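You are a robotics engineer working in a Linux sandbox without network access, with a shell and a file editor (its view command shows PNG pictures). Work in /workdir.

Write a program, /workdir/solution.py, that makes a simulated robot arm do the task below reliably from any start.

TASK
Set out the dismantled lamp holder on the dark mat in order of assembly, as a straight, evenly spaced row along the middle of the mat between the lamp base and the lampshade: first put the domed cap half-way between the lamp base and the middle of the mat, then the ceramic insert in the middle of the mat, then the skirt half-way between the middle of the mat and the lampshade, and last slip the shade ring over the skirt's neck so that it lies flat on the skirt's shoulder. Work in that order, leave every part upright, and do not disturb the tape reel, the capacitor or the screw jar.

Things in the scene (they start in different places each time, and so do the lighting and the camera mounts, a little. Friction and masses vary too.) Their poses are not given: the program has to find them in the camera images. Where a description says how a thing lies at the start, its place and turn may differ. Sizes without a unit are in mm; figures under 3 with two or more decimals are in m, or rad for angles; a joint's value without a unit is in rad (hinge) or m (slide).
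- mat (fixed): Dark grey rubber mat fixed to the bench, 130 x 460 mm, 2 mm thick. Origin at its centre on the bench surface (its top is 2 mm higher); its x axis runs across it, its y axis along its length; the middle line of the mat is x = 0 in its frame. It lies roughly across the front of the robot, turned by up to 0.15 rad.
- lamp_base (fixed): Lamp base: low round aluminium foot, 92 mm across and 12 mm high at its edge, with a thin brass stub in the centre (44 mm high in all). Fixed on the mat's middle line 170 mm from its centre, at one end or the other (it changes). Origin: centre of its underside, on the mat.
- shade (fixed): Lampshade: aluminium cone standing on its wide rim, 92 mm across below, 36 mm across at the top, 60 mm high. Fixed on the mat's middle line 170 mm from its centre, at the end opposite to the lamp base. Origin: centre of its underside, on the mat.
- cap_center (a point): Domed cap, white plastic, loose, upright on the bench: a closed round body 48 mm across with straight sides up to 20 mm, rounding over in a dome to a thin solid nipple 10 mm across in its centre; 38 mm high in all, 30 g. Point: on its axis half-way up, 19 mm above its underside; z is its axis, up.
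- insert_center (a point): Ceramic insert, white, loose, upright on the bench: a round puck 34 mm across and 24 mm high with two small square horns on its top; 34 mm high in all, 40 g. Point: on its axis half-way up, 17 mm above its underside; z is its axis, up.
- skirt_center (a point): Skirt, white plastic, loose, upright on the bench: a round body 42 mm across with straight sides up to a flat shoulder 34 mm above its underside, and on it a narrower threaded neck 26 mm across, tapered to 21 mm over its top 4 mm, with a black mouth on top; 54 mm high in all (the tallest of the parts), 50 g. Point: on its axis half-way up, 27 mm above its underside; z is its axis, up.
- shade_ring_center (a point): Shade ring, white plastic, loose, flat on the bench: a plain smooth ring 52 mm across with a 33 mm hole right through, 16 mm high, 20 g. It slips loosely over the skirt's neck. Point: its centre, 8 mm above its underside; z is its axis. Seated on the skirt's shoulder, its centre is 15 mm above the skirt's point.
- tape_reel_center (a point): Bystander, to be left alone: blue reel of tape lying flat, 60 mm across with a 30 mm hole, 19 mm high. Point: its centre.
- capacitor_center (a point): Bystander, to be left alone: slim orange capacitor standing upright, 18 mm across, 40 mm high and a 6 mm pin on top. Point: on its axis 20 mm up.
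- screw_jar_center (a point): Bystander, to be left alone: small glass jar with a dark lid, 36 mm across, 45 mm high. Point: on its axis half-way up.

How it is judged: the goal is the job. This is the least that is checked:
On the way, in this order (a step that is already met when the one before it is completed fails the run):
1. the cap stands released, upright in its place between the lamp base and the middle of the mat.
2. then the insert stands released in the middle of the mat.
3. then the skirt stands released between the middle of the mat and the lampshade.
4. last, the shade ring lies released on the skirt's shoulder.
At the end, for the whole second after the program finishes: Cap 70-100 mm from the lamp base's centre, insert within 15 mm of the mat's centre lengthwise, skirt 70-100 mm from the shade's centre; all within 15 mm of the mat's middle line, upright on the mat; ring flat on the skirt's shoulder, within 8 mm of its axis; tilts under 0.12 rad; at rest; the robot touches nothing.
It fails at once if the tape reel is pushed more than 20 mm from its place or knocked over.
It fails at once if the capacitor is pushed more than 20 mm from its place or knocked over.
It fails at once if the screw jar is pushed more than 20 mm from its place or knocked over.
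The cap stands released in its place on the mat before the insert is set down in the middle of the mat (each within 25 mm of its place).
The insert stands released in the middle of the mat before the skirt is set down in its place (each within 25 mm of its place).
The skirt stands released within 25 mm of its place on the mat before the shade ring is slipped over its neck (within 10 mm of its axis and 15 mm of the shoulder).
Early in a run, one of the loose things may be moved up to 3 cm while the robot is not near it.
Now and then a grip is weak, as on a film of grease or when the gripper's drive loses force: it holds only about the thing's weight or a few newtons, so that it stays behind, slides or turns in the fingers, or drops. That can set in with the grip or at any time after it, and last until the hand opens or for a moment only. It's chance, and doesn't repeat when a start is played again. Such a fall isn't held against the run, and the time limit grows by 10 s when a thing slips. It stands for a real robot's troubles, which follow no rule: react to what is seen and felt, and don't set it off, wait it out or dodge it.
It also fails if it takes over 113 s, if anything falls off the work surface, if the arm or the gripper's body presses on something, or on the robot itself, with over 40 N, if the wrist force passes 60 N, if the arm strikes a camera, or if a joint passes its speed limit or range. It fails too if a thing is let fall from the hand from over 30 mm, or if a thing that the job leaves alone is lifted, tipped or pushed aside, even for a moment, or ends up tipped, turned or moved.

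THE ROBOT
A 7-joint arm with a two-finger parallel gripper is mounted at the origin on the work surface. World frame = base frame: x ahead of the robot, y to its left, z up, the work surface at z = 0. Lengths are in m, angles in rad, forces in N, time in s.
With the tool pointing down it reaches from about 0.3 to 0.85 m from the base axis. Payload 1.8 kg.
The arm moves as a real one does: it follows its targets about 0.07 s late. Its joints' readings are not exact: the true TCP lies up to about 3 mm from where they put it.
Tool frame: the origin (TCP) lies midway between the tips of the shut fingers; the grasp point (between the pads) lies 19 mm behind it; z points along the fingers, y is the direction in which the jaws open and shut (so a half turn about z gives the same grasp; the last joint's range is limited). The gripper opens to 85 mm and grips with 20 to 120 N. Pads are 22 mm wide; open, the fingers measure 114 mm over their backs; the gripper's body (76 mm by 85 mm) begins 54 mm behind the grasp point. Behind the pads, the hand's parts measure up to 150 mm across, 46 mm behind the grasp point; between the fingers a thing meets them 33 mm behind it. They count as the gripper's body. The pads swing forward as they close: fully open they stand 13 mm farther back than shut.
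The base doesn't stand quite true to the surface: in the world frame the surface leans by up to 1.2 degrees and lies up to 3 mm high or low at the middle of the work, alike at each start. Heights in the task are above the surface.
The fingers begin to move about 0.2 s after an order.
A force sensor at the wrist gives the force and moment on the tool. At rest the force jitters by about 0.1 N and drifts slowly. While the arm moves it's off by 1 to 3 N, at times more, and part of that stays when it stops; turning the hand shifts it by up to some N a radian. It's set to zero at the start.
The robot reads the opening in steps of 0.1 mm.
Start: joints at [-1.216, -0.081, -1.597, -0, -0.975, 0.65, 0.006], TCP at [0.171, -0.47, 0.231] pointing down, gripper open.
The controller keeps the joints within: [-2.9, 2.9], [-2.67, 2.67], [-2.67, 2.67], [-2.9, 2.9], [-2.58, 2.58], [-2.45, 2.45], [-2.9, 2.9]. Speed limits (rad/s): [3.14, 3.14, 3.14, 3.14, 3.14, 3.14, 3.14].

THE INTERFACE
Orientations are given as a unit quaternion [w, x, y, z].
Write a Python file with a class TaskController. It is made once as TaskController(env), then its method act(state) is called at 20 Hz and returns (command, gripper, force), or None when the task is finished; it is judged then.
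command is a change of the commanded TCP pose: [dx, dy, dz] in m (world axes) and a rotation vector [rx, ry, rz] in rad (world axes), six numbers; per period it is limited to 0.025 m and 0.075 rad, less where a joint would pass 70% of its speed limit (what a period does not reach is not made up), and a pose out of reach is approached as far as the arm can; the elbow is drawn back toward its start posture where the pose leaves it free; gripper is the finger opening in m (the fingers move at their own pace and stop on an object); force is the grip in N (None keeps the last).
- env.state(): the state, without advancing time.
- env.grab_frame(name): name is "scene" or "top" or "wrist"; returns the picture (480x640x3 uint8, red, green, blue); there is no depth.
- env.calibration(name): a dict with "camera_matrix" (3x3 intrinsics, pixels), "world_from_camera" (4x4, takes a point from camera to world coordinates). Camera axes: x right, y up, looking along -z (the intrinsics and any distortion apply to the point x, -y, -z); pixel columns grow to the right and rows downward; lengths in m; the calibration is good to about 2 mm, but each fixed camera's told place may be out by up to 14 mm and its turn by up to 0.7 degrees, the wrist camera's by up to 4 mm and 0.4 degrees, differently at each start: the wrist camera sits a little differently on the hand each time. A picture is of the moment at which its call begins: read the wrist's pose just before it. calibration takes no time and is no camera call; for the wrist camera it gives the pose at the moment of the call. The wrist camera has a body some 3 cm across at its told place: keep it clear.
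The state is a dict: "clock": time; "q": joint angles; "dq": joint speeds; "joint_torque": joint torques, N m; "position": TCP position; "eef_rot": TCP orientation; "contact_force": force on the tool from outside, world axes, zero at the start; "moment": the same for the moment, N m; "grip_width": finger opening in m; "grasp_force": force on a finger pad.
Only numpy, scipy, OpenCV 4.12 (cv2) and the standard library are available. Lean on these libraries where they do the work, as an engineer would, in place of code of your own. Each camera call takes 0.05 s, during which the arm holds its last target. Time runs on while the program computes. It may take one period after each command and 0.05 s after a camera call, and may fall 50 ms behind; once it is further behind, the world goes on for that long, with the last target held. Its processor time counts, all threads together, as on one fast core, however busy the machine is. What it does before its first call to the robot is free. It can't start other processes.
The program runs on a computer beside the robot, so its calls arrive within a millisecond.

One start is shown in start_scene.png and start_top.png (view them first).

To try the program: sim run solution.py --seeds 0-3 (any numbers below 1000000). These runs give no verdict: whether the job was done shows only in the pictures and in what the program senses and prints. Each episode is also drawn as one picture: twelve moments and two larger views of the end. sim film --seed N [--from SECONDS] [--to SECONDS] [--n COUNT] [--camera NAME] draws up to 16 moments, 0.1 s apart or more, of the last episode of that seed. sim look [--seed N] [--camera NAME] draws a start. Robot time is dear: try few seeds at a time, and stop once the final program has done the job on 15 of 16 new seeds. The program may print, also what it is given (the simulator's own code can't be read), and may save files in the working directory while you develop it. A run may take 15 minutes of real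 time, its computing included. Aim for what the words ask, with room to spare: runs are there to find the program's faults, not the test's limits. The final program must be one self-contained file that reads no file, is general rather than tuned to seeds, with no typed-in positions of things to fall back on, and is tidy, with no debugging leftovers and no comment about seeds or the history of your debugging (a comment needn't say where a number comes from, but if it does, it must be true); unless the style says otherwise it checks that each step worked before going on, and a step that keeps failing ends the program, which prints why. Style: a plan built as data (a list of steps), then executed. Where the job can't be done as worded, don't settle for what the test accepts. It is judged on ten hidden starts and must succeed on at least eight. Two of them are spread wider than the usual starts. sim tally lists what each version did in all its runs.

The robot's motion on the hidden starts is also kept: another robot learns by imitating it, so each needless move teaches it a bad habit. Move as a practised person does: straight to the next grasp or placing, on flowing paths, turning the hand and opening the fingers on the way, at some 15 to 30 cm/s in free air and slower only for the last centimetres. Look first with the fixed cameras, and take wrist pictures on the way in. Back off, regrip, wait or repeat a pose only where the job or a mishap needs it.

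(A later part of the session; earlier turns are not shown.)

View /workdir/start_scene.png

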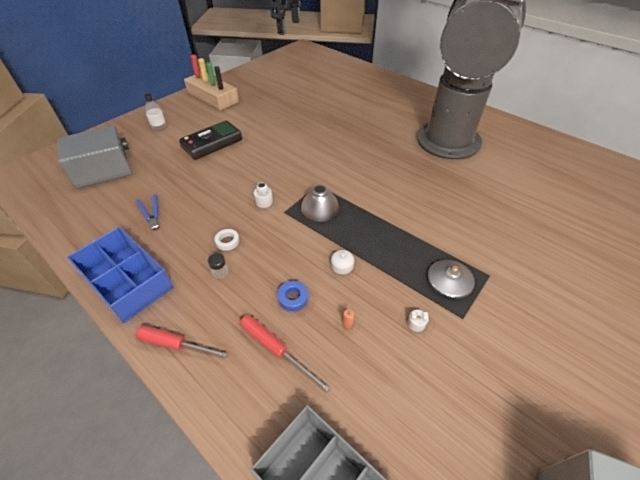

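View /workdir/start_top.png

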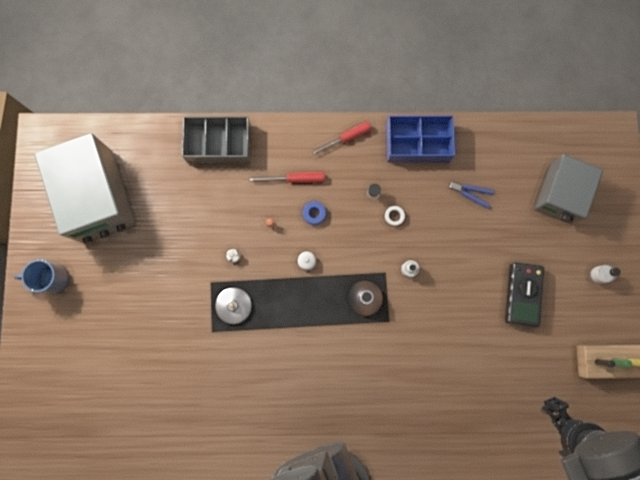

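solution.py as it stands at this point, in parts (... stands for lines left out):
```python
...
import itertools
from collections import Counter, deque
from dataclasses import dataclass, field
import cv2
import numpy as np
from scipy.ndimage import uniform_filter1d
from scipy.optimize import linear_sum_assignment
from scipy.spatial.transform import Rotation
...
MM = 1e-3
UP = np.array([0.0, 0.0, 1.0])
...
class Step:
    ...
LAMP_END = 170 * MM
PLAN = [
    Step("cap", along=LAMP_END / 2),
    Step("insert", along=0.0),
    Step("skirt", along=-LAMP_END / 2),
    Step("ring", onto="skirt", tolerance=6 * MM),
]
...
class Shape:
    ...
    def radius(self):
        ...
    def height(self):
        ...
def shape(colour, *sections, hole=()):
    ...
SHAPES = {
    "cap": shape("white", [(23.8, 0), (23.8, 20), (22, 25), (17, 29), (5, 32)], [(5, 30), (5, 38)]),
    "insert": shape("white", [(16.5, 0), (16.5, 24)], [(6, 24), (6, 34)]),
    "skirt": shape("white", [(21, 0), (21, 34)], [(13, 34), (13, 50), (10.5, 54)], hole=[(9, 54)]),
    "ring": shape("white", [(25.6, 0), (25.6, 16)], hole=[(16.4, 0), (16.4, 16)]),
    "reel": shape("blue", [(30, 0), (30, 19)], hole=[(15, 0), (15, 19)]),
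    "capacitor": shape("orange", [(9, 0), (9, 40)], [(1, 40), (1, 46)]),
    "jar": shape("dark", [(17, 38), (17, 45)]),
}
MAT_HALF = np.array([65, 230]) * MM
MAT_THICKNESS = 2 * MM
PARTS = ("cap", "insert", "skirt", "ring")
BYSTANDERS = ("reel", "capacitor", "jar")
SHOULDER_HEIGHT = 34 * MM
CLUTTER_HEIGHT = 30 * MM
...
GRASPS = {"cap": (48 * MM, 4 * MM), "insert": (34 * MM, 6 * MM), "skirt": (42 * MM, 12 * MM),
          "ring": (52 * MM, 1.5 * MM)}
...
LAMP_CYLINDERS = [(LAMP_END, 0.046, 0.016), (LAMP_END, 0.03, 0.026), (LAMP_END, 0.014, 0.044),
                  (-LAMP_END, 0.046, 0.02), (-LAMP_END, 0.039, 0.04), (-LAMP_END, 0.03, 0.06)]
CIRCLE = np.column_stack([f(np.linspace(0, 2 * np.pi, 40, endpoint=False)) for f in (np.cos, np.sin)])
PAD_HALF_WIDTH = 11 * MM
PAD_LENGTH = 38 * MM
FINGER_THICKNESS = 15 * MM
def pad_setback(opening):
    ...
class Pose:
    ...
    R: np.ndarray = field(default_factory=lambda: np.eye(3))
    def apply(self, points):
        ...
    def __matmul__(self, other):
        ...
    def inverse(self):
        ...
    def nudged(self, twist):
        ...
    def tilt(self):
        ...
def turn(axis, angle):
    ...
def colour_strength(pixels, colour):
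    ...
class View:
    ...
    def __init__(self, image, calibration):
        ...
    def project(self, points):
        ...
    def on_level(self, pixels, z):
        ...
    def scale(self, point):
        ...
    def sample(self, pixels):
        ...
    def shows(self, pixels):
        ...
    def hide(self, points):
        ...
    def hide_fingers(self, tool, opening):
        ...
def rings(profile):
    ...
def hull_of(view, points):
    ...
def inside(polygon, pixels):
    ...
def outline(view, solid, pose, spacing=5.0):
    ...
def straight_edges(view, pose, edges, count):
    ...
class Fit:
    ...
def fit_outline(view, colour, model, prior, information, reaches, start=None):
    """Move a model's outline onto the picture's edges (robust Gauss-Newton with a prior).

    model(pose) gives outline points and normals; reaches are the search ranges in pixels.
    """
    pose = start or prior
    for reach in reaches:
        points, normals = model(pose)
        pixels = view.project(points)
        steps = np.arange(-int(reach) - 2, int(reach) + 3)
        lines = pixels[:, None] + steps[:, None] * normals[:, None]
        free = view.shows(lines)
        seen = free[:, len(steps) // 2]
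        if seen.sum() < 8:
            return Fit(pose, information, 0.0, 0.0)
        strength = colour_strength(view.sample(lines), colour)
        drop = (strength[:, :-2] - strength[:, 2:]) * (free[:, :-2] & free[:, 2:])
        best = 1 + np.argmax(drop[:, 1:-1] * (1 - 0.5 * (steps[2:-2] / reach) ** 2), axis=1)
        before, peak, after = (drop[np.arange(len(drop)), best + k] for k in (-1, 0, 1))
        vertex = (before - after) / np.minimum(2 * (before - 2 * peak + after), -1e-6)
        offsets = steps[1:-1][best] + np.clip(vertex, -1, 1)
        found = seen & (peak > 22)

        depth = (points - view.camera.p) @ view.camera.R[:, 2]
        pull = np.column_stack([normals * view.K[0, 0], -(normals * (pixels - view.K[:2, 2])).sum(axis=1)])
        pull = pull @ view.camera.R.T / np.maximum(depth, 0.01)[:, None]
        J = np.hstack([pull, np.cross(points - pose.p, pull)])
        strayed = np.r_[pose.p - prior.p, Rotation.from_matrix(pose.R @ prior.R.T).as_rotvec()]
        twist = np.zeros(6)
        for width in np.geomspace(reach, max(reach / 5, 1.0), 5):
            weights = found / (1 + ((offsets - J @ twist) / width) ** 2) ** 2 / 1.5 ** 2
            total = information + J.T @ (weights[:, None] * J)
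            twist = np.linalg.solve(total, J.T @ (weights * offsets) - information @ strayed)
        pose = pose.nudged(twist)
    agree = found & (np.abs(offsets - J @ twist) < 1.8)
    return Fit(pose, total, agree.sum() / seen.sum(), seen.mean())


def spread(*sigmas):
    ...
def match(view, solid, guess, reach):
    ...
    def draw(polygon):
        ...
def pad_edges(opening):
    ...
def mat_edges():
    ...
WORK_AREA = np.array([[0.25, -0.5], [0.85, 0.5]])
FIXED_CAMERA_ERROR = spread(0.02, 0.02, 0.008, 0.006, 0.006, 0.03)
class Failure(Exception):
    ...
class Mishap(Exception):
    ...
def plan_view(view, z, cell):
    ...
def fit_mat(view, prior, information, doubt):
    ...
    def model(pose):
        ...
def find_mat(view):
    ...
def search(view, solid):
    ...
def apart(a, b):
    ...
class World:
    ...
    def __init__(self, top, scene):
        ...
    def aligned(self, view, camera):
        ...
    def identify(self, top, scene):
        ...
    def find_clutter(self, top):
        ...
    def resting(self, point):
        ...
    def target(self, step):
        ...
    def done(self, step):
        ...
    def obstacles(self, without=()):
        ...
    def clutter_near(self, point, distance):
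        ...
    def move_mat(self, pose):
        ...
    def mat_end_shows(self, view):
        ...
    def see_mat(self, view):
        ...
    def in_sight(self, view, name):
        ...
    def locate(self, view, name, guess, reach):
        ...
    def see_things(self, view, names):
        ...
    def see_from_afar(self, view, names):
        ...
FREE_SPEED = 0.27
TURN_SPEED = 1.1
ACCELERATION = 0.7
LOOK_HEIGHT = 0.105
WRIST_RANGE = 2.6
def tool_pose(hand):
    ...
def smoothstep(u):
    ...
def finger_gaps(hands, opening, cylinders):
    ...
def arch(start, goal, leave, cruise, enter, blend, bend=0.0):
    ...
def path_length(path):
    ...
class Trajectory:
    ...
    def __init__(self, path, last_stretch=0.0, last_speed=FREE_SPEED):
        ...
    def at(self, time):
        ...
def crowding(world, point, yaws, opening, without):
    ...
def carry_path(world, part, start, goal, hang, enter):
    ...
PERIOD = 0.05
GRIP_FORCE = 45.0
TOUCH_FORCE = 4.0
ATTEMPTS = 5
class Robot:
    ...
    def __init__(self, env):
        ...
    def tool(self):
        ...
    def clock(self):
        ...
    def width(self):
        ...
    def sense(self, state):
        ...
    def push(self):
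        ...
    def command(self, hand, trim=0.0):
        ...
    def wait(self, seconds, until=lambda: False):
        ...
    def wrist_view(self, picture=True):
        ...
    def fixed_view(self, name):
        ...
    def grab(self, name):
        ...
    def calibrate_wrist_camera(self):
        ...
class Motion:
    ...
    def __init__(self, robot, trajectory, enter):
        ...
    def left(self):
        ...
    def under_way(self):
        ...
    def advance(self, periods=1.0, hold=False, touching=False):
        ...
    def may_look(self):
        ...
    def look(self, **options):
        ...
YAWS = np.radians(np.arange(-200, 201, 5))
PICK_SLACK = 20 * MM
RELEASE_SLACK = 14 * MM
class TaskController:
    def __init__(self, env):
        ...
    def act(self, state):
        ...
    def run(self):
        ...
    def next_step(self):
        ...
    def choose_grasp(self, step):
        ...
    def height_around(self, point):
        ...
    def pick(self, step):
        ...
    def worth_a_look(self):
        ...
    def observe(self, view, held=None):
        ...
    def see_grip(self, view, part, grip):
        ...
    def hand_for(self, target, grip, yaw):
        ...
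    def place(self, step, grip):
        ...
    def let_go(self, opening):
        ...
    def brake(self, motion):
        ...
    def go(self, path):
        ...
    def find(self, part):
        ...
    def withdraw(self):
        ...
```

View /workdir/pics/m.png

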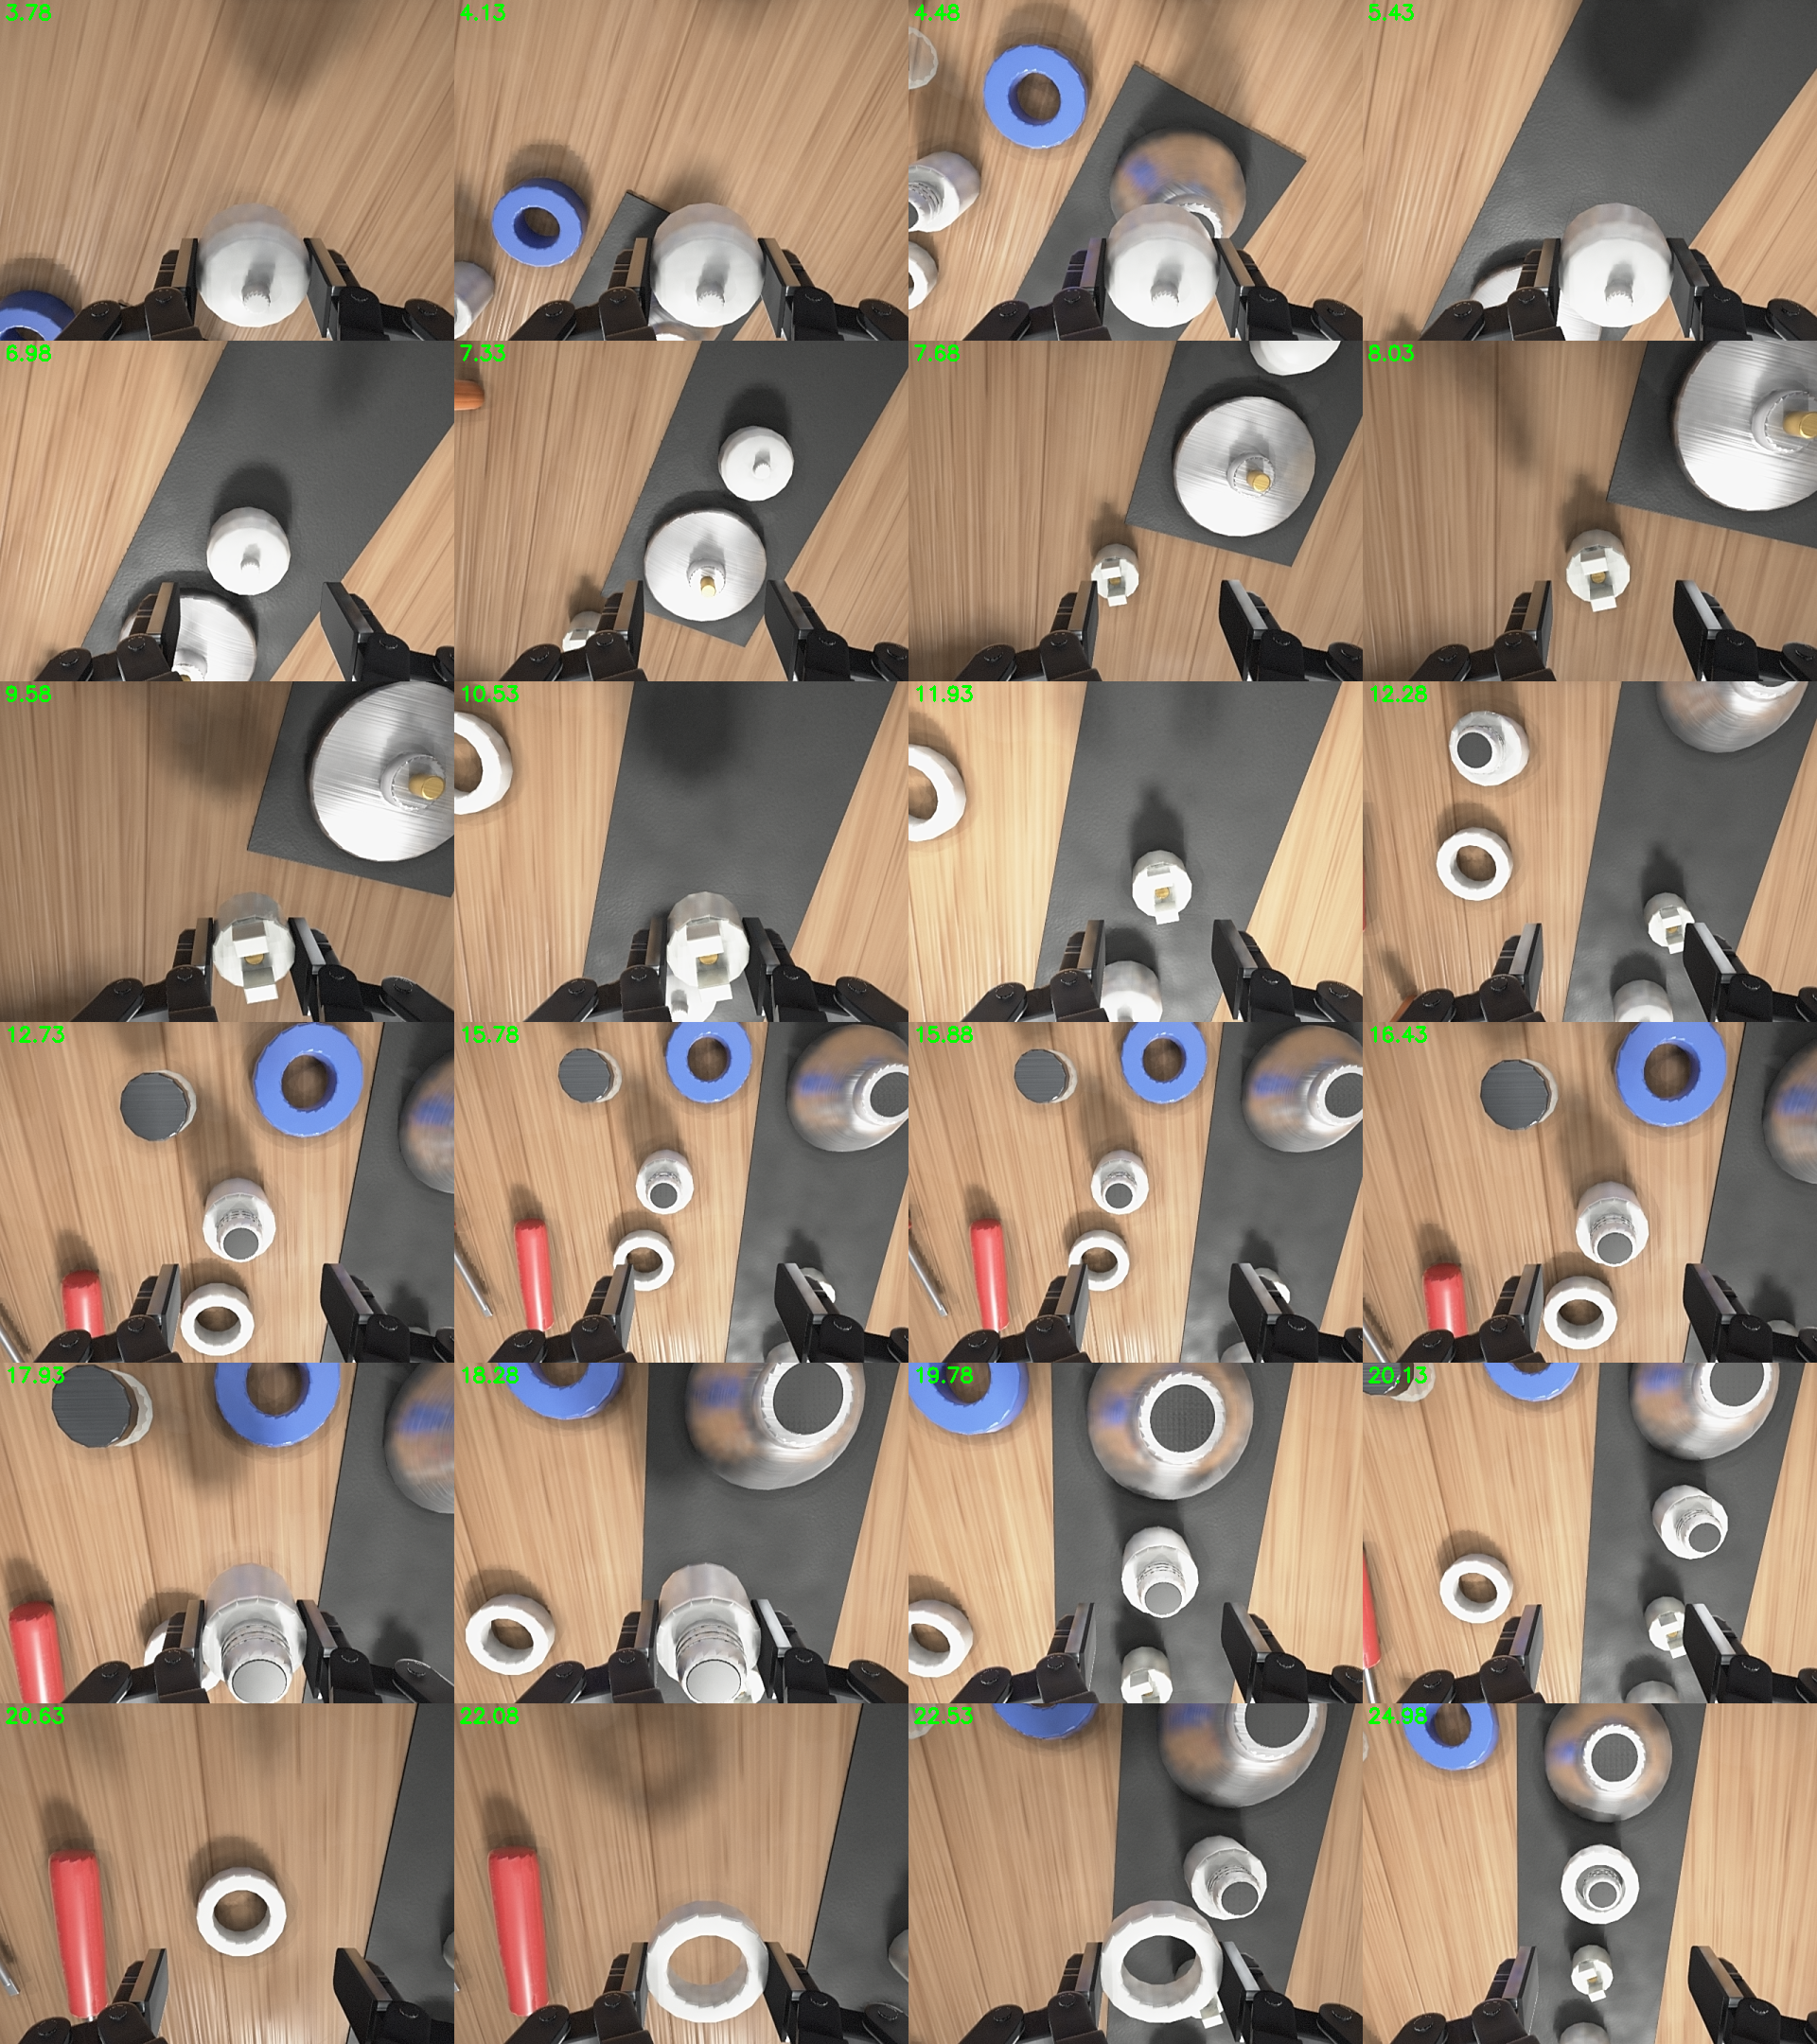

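```bash
cd /workdir; python3 - <<'E'
s=open('solution.py').read()
s=s.replace('found = seen & (peak > 22)','found = seen & (peak > 15)')
s=s.replace('(np.abs(offsets - J @ twist) < 1.8)','(np.abs(offsets - J @ twist) < np.maximum(1.8, 0.8 * MM * view.K[0, 0] / depth))')
open('solution.py','w').write(s)
E
cat > t4.py <<'E'
import pickle,time,sys
from solution import *
np.set_printoptions(precision=1,suppress=True,linewidth=190)
def tp(st): return Pose(st['position'],Rotation.from_quat(st['eef_rot'],scalar_first=True).as_matrix())
for seed in (0,1):
    log,fr,_=pickle.load(open(f'data/run{seed}.pkl','rb'))
    n,st,c,im=fr[0]; w=View(im,c); tool=tp(st)
    f=fit_outline(w,'black',lambda p:straight_edges(w,p,pad_edges(st['grip_width']),15),tool,spread(.005,.005,.005,1e-5,1e-5,1e-5),(22,10,4,3))
    off=(f.pose.p-tool.p)@tool.R
    for n,st,c,im in fr[1:]:
        if n!='wrist' or st['grasp_force']>0: continue
        w=View(im,c); tool=tp(st); w.camera.p-=tool.R@off; w.hide_fingers(tool,st['grip_width']); s=''
        for k in PARTS:
            S=SHAPES[k]; sc,p=match(w,S,Pose(np.r_[tool.p[:2],0]),0.045)
            f=fit_outline(w,'white',lambda q:outline(w,S,q),p,spread(.01,.01,.001,1e-4,1e-4,1e-4),(8,4,3))
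            s+=f' | {k} {sc:.2f} {f.support:.2f} z{f.pose.p[2]*1e3:4.1f}'
        print(seed,f"{st['clock']:5.2f} z{tool.p[2]*1e3:3.0f}",s)
E
OMP_NUM_THREADS=1 python3 t4.py
```

```text
0  1.73 z159  | cap 0.03 0.00 z 0.0 | insert 0.02 0.03 z-0.0 | skirt 0.02 0.14 z-0.0 | ring 0.02 0.00 z 0.0
0  2.28 z 69  | cap 0.89 0.99 z-0.3 | insert 0.73 0.40 z-0.0 | skirt 0.71 0.23 z-0.0 | ring 0.59 0.47 z-1.5
0  6.98 z 62  | cap 0.74 0.96 z-0.4 | insert 0.69 0.37 z-0.0 | skirt 0.56 0.40 z-0.4 | ring 0.50 0.49 z-1.1
0  7.33 z110  | cap 0.88 1.00 z 0.0 | insert 0.63 0.40 z 0.0 | skirt 0.69 0.46 z 0.3 | ring 0.68 0.32 z-0.3
0  7.68 z 99  | cap 0.66 0.19 z-0.1 | insert 0.71 0.79 z-0.3 | skirt 0.54 0.25 z 0.1 | ring 0.38 0.17 z-0.2
0  8.03 z 45  | cap 0.54 0.14 z-0.0 | insert 0.78 0.31 z 0.1 | skirt 0.59 0.14 z 0.0 | ring 0.15 0.10 z-0.0
0 11.93 z 66  | cap 0.57 0.16 z 0.0 | insert 0.75 0.88 z 0.6 | skirt 0.55 0.25 z-0.1 | ring 0.24 0.11 z-0.0
0 12.28 z110  | cap 0.44 0.28 z 0.0 | insert 0.64 0.77 z 0.1 | skirt 0.36 0.23 z-0.0 | ring 0.07 0.10 z-0.0
0 12.73 z 80  | cap 0.82 0.59 z 0.2 | insert 0.52 0.50 z 0.0 | skirt 0.83 0.97 z-0.1 | ring 0.60 0.39 z-0.2
0 15.78 z140  | cap 0.82 0.60 z-0.4 | insert 0.49 0.61 z-0.0 | skirt 0.83 1.00 z 0.0 | ring 0.60 0.47 z-0.2
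0 15.88 z141  | cap 0.82 0.65 z-0.3 | insert 0.49 0.68 z 0.0 | skirt 0.81 1.00 z 0.1 | ring 0.60 0.39 z-0.2
0 16.43 z 80  | cap 0.80 0.57 z 0.2 | insert 0.51 0.50 z-0.0 | skirt 0.80 0.99 z-0.1 | ring 0.59 0.39 z-0.1
0 19.78 z 71  | cap 0.84 0.48 z-0.4 | insert 0.48 0.31 z-0.0 | skirt 0.85 0.99 z 1.4 | ring 0.60 0.30 z-0.1
0 20.13 z109  | cap 0.37 0.06 z 0.0 | insert 0.30 0.15 z 0.0 | skirt 0.19 0.06 z 0.1 | ring 0.05 0.17 z-0.0
0 20.63 z 59  | cap 0.63 0.72 z 0.1 | insert 0.24 0.09 z-0.1 | skirt 0.44 0.30 z-0.4 | ring 0.88 0.96 z-0.8
0 24.98 z130  | cap 0.44 0.37 z-0.0 | insert 0.36 0.12 z 0.0 | skirt 0.44 0.35 z-0.2 | ring 0.60 0.40 z 0.1
1  1.18 z220  | cap 0.02 0.33 z-0.0 | insert 0.03 0.16 z-0.0 | skirt 0.01 0.23 z-0.0 | ring 0.01 0.10 z 0.0
1  1.52 z206  | cap 0.02 0.14 z 0.0 | insert 0.02 0.24 z 0.0 | skirt 0.02 0.24 z 0.0 | ring 0.01 0.11 z 0.1
1  2.17 z153  | cap 0.05 0.29 z-0.1 | insert 0.04 0.21 z 0.1 | skirt 0.02 0.14 z-0.0 | ring 0.09 0.19 z-0.1
1  2.77 z 60  | cap 0.91 0.97 z-0.3 | insert 0.77 0.39 z 0.0 | skirt 0.75 0.35 z 0.5 | ring 0.58 0.50 z-2.4
1  6.38 z 63  | cap 0.91 1.00 z 0.3 | insert 0.75 0.36 z-0.1 | skirt 0.75 0.33 z-0.3 | ring 0.59 0.55 z-1.7
1  7.28 z106  | cap 0.64 0.64 z 0.4 | insert 0.36 0.09 z 0.0 | skirt 0.53 0.38 z 0.1 | ring 0.93 0.96 z-0.6
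1  7.62 z 99  | cap 0.56 0.37 z-0.1 | insert 0.82 0.87 z-0.2 | skirt 0.56 0.33 z-0.0 | ring 0.19 0.23 z 0.1
1  7.97 z 39  | cap 0.56 0.36 z-0.4 | insert 0.79 0.88 z-0.8 | skirt 0.59 0.22 z 0.2 | ring 0.17 0.15 z-0.1
1 11.62 z 65  | cap 0.59 0.16 z-0.0 | insert 0.82 0.86 z 0.4 | skirt 0.61 0.20 z-0.2 | ring 0.23 0.21 z-0.0
1 11.97 z109  | cap 0.55 0.27 z-0.0 | insert 0.77 0.92 z 0.2 | skirt 0.54 0.29 z 0.0 | ring 0.33 0.33 z-0.1
1 12.32 z 76  | cap 0.78 0.56 z-0.2 | insert 0.69 0.43 z 0.0 | skirt 0.85 0.95 z-0.0 | ring 0.48 0.35 z-0.2
1 15.68 z 71  | cap 0.71 0.43 z 0.2 | insert 0.69 0.28 z-0.1 | skirt 0.81 1.00 z 0.8 | ring 0.42 0.29 z-0.0
1 16.02 z110  | cap 0.75 0.48 z 0.0 | insert 0.78 0.35 z 0.0 | skirt 0.68 0.95 z 0.4 | ring 0.90 0.95 z-0.5
1 16.38 z 69  | cap 0.67 0.70 z-0.1 | insert 0.35 0.05 z-0.0 | skirt 0.52 0.32 z-0.4 | ring 0.92 0.90 z-0.9
1 20.73 z130  | cap 0.45 0.46 z-0.0 | insert 0.42 0.24 z 0.0 | skirt 0.45 0.41 z-0.2 | ring 0.55 0.27 z 0.1
```

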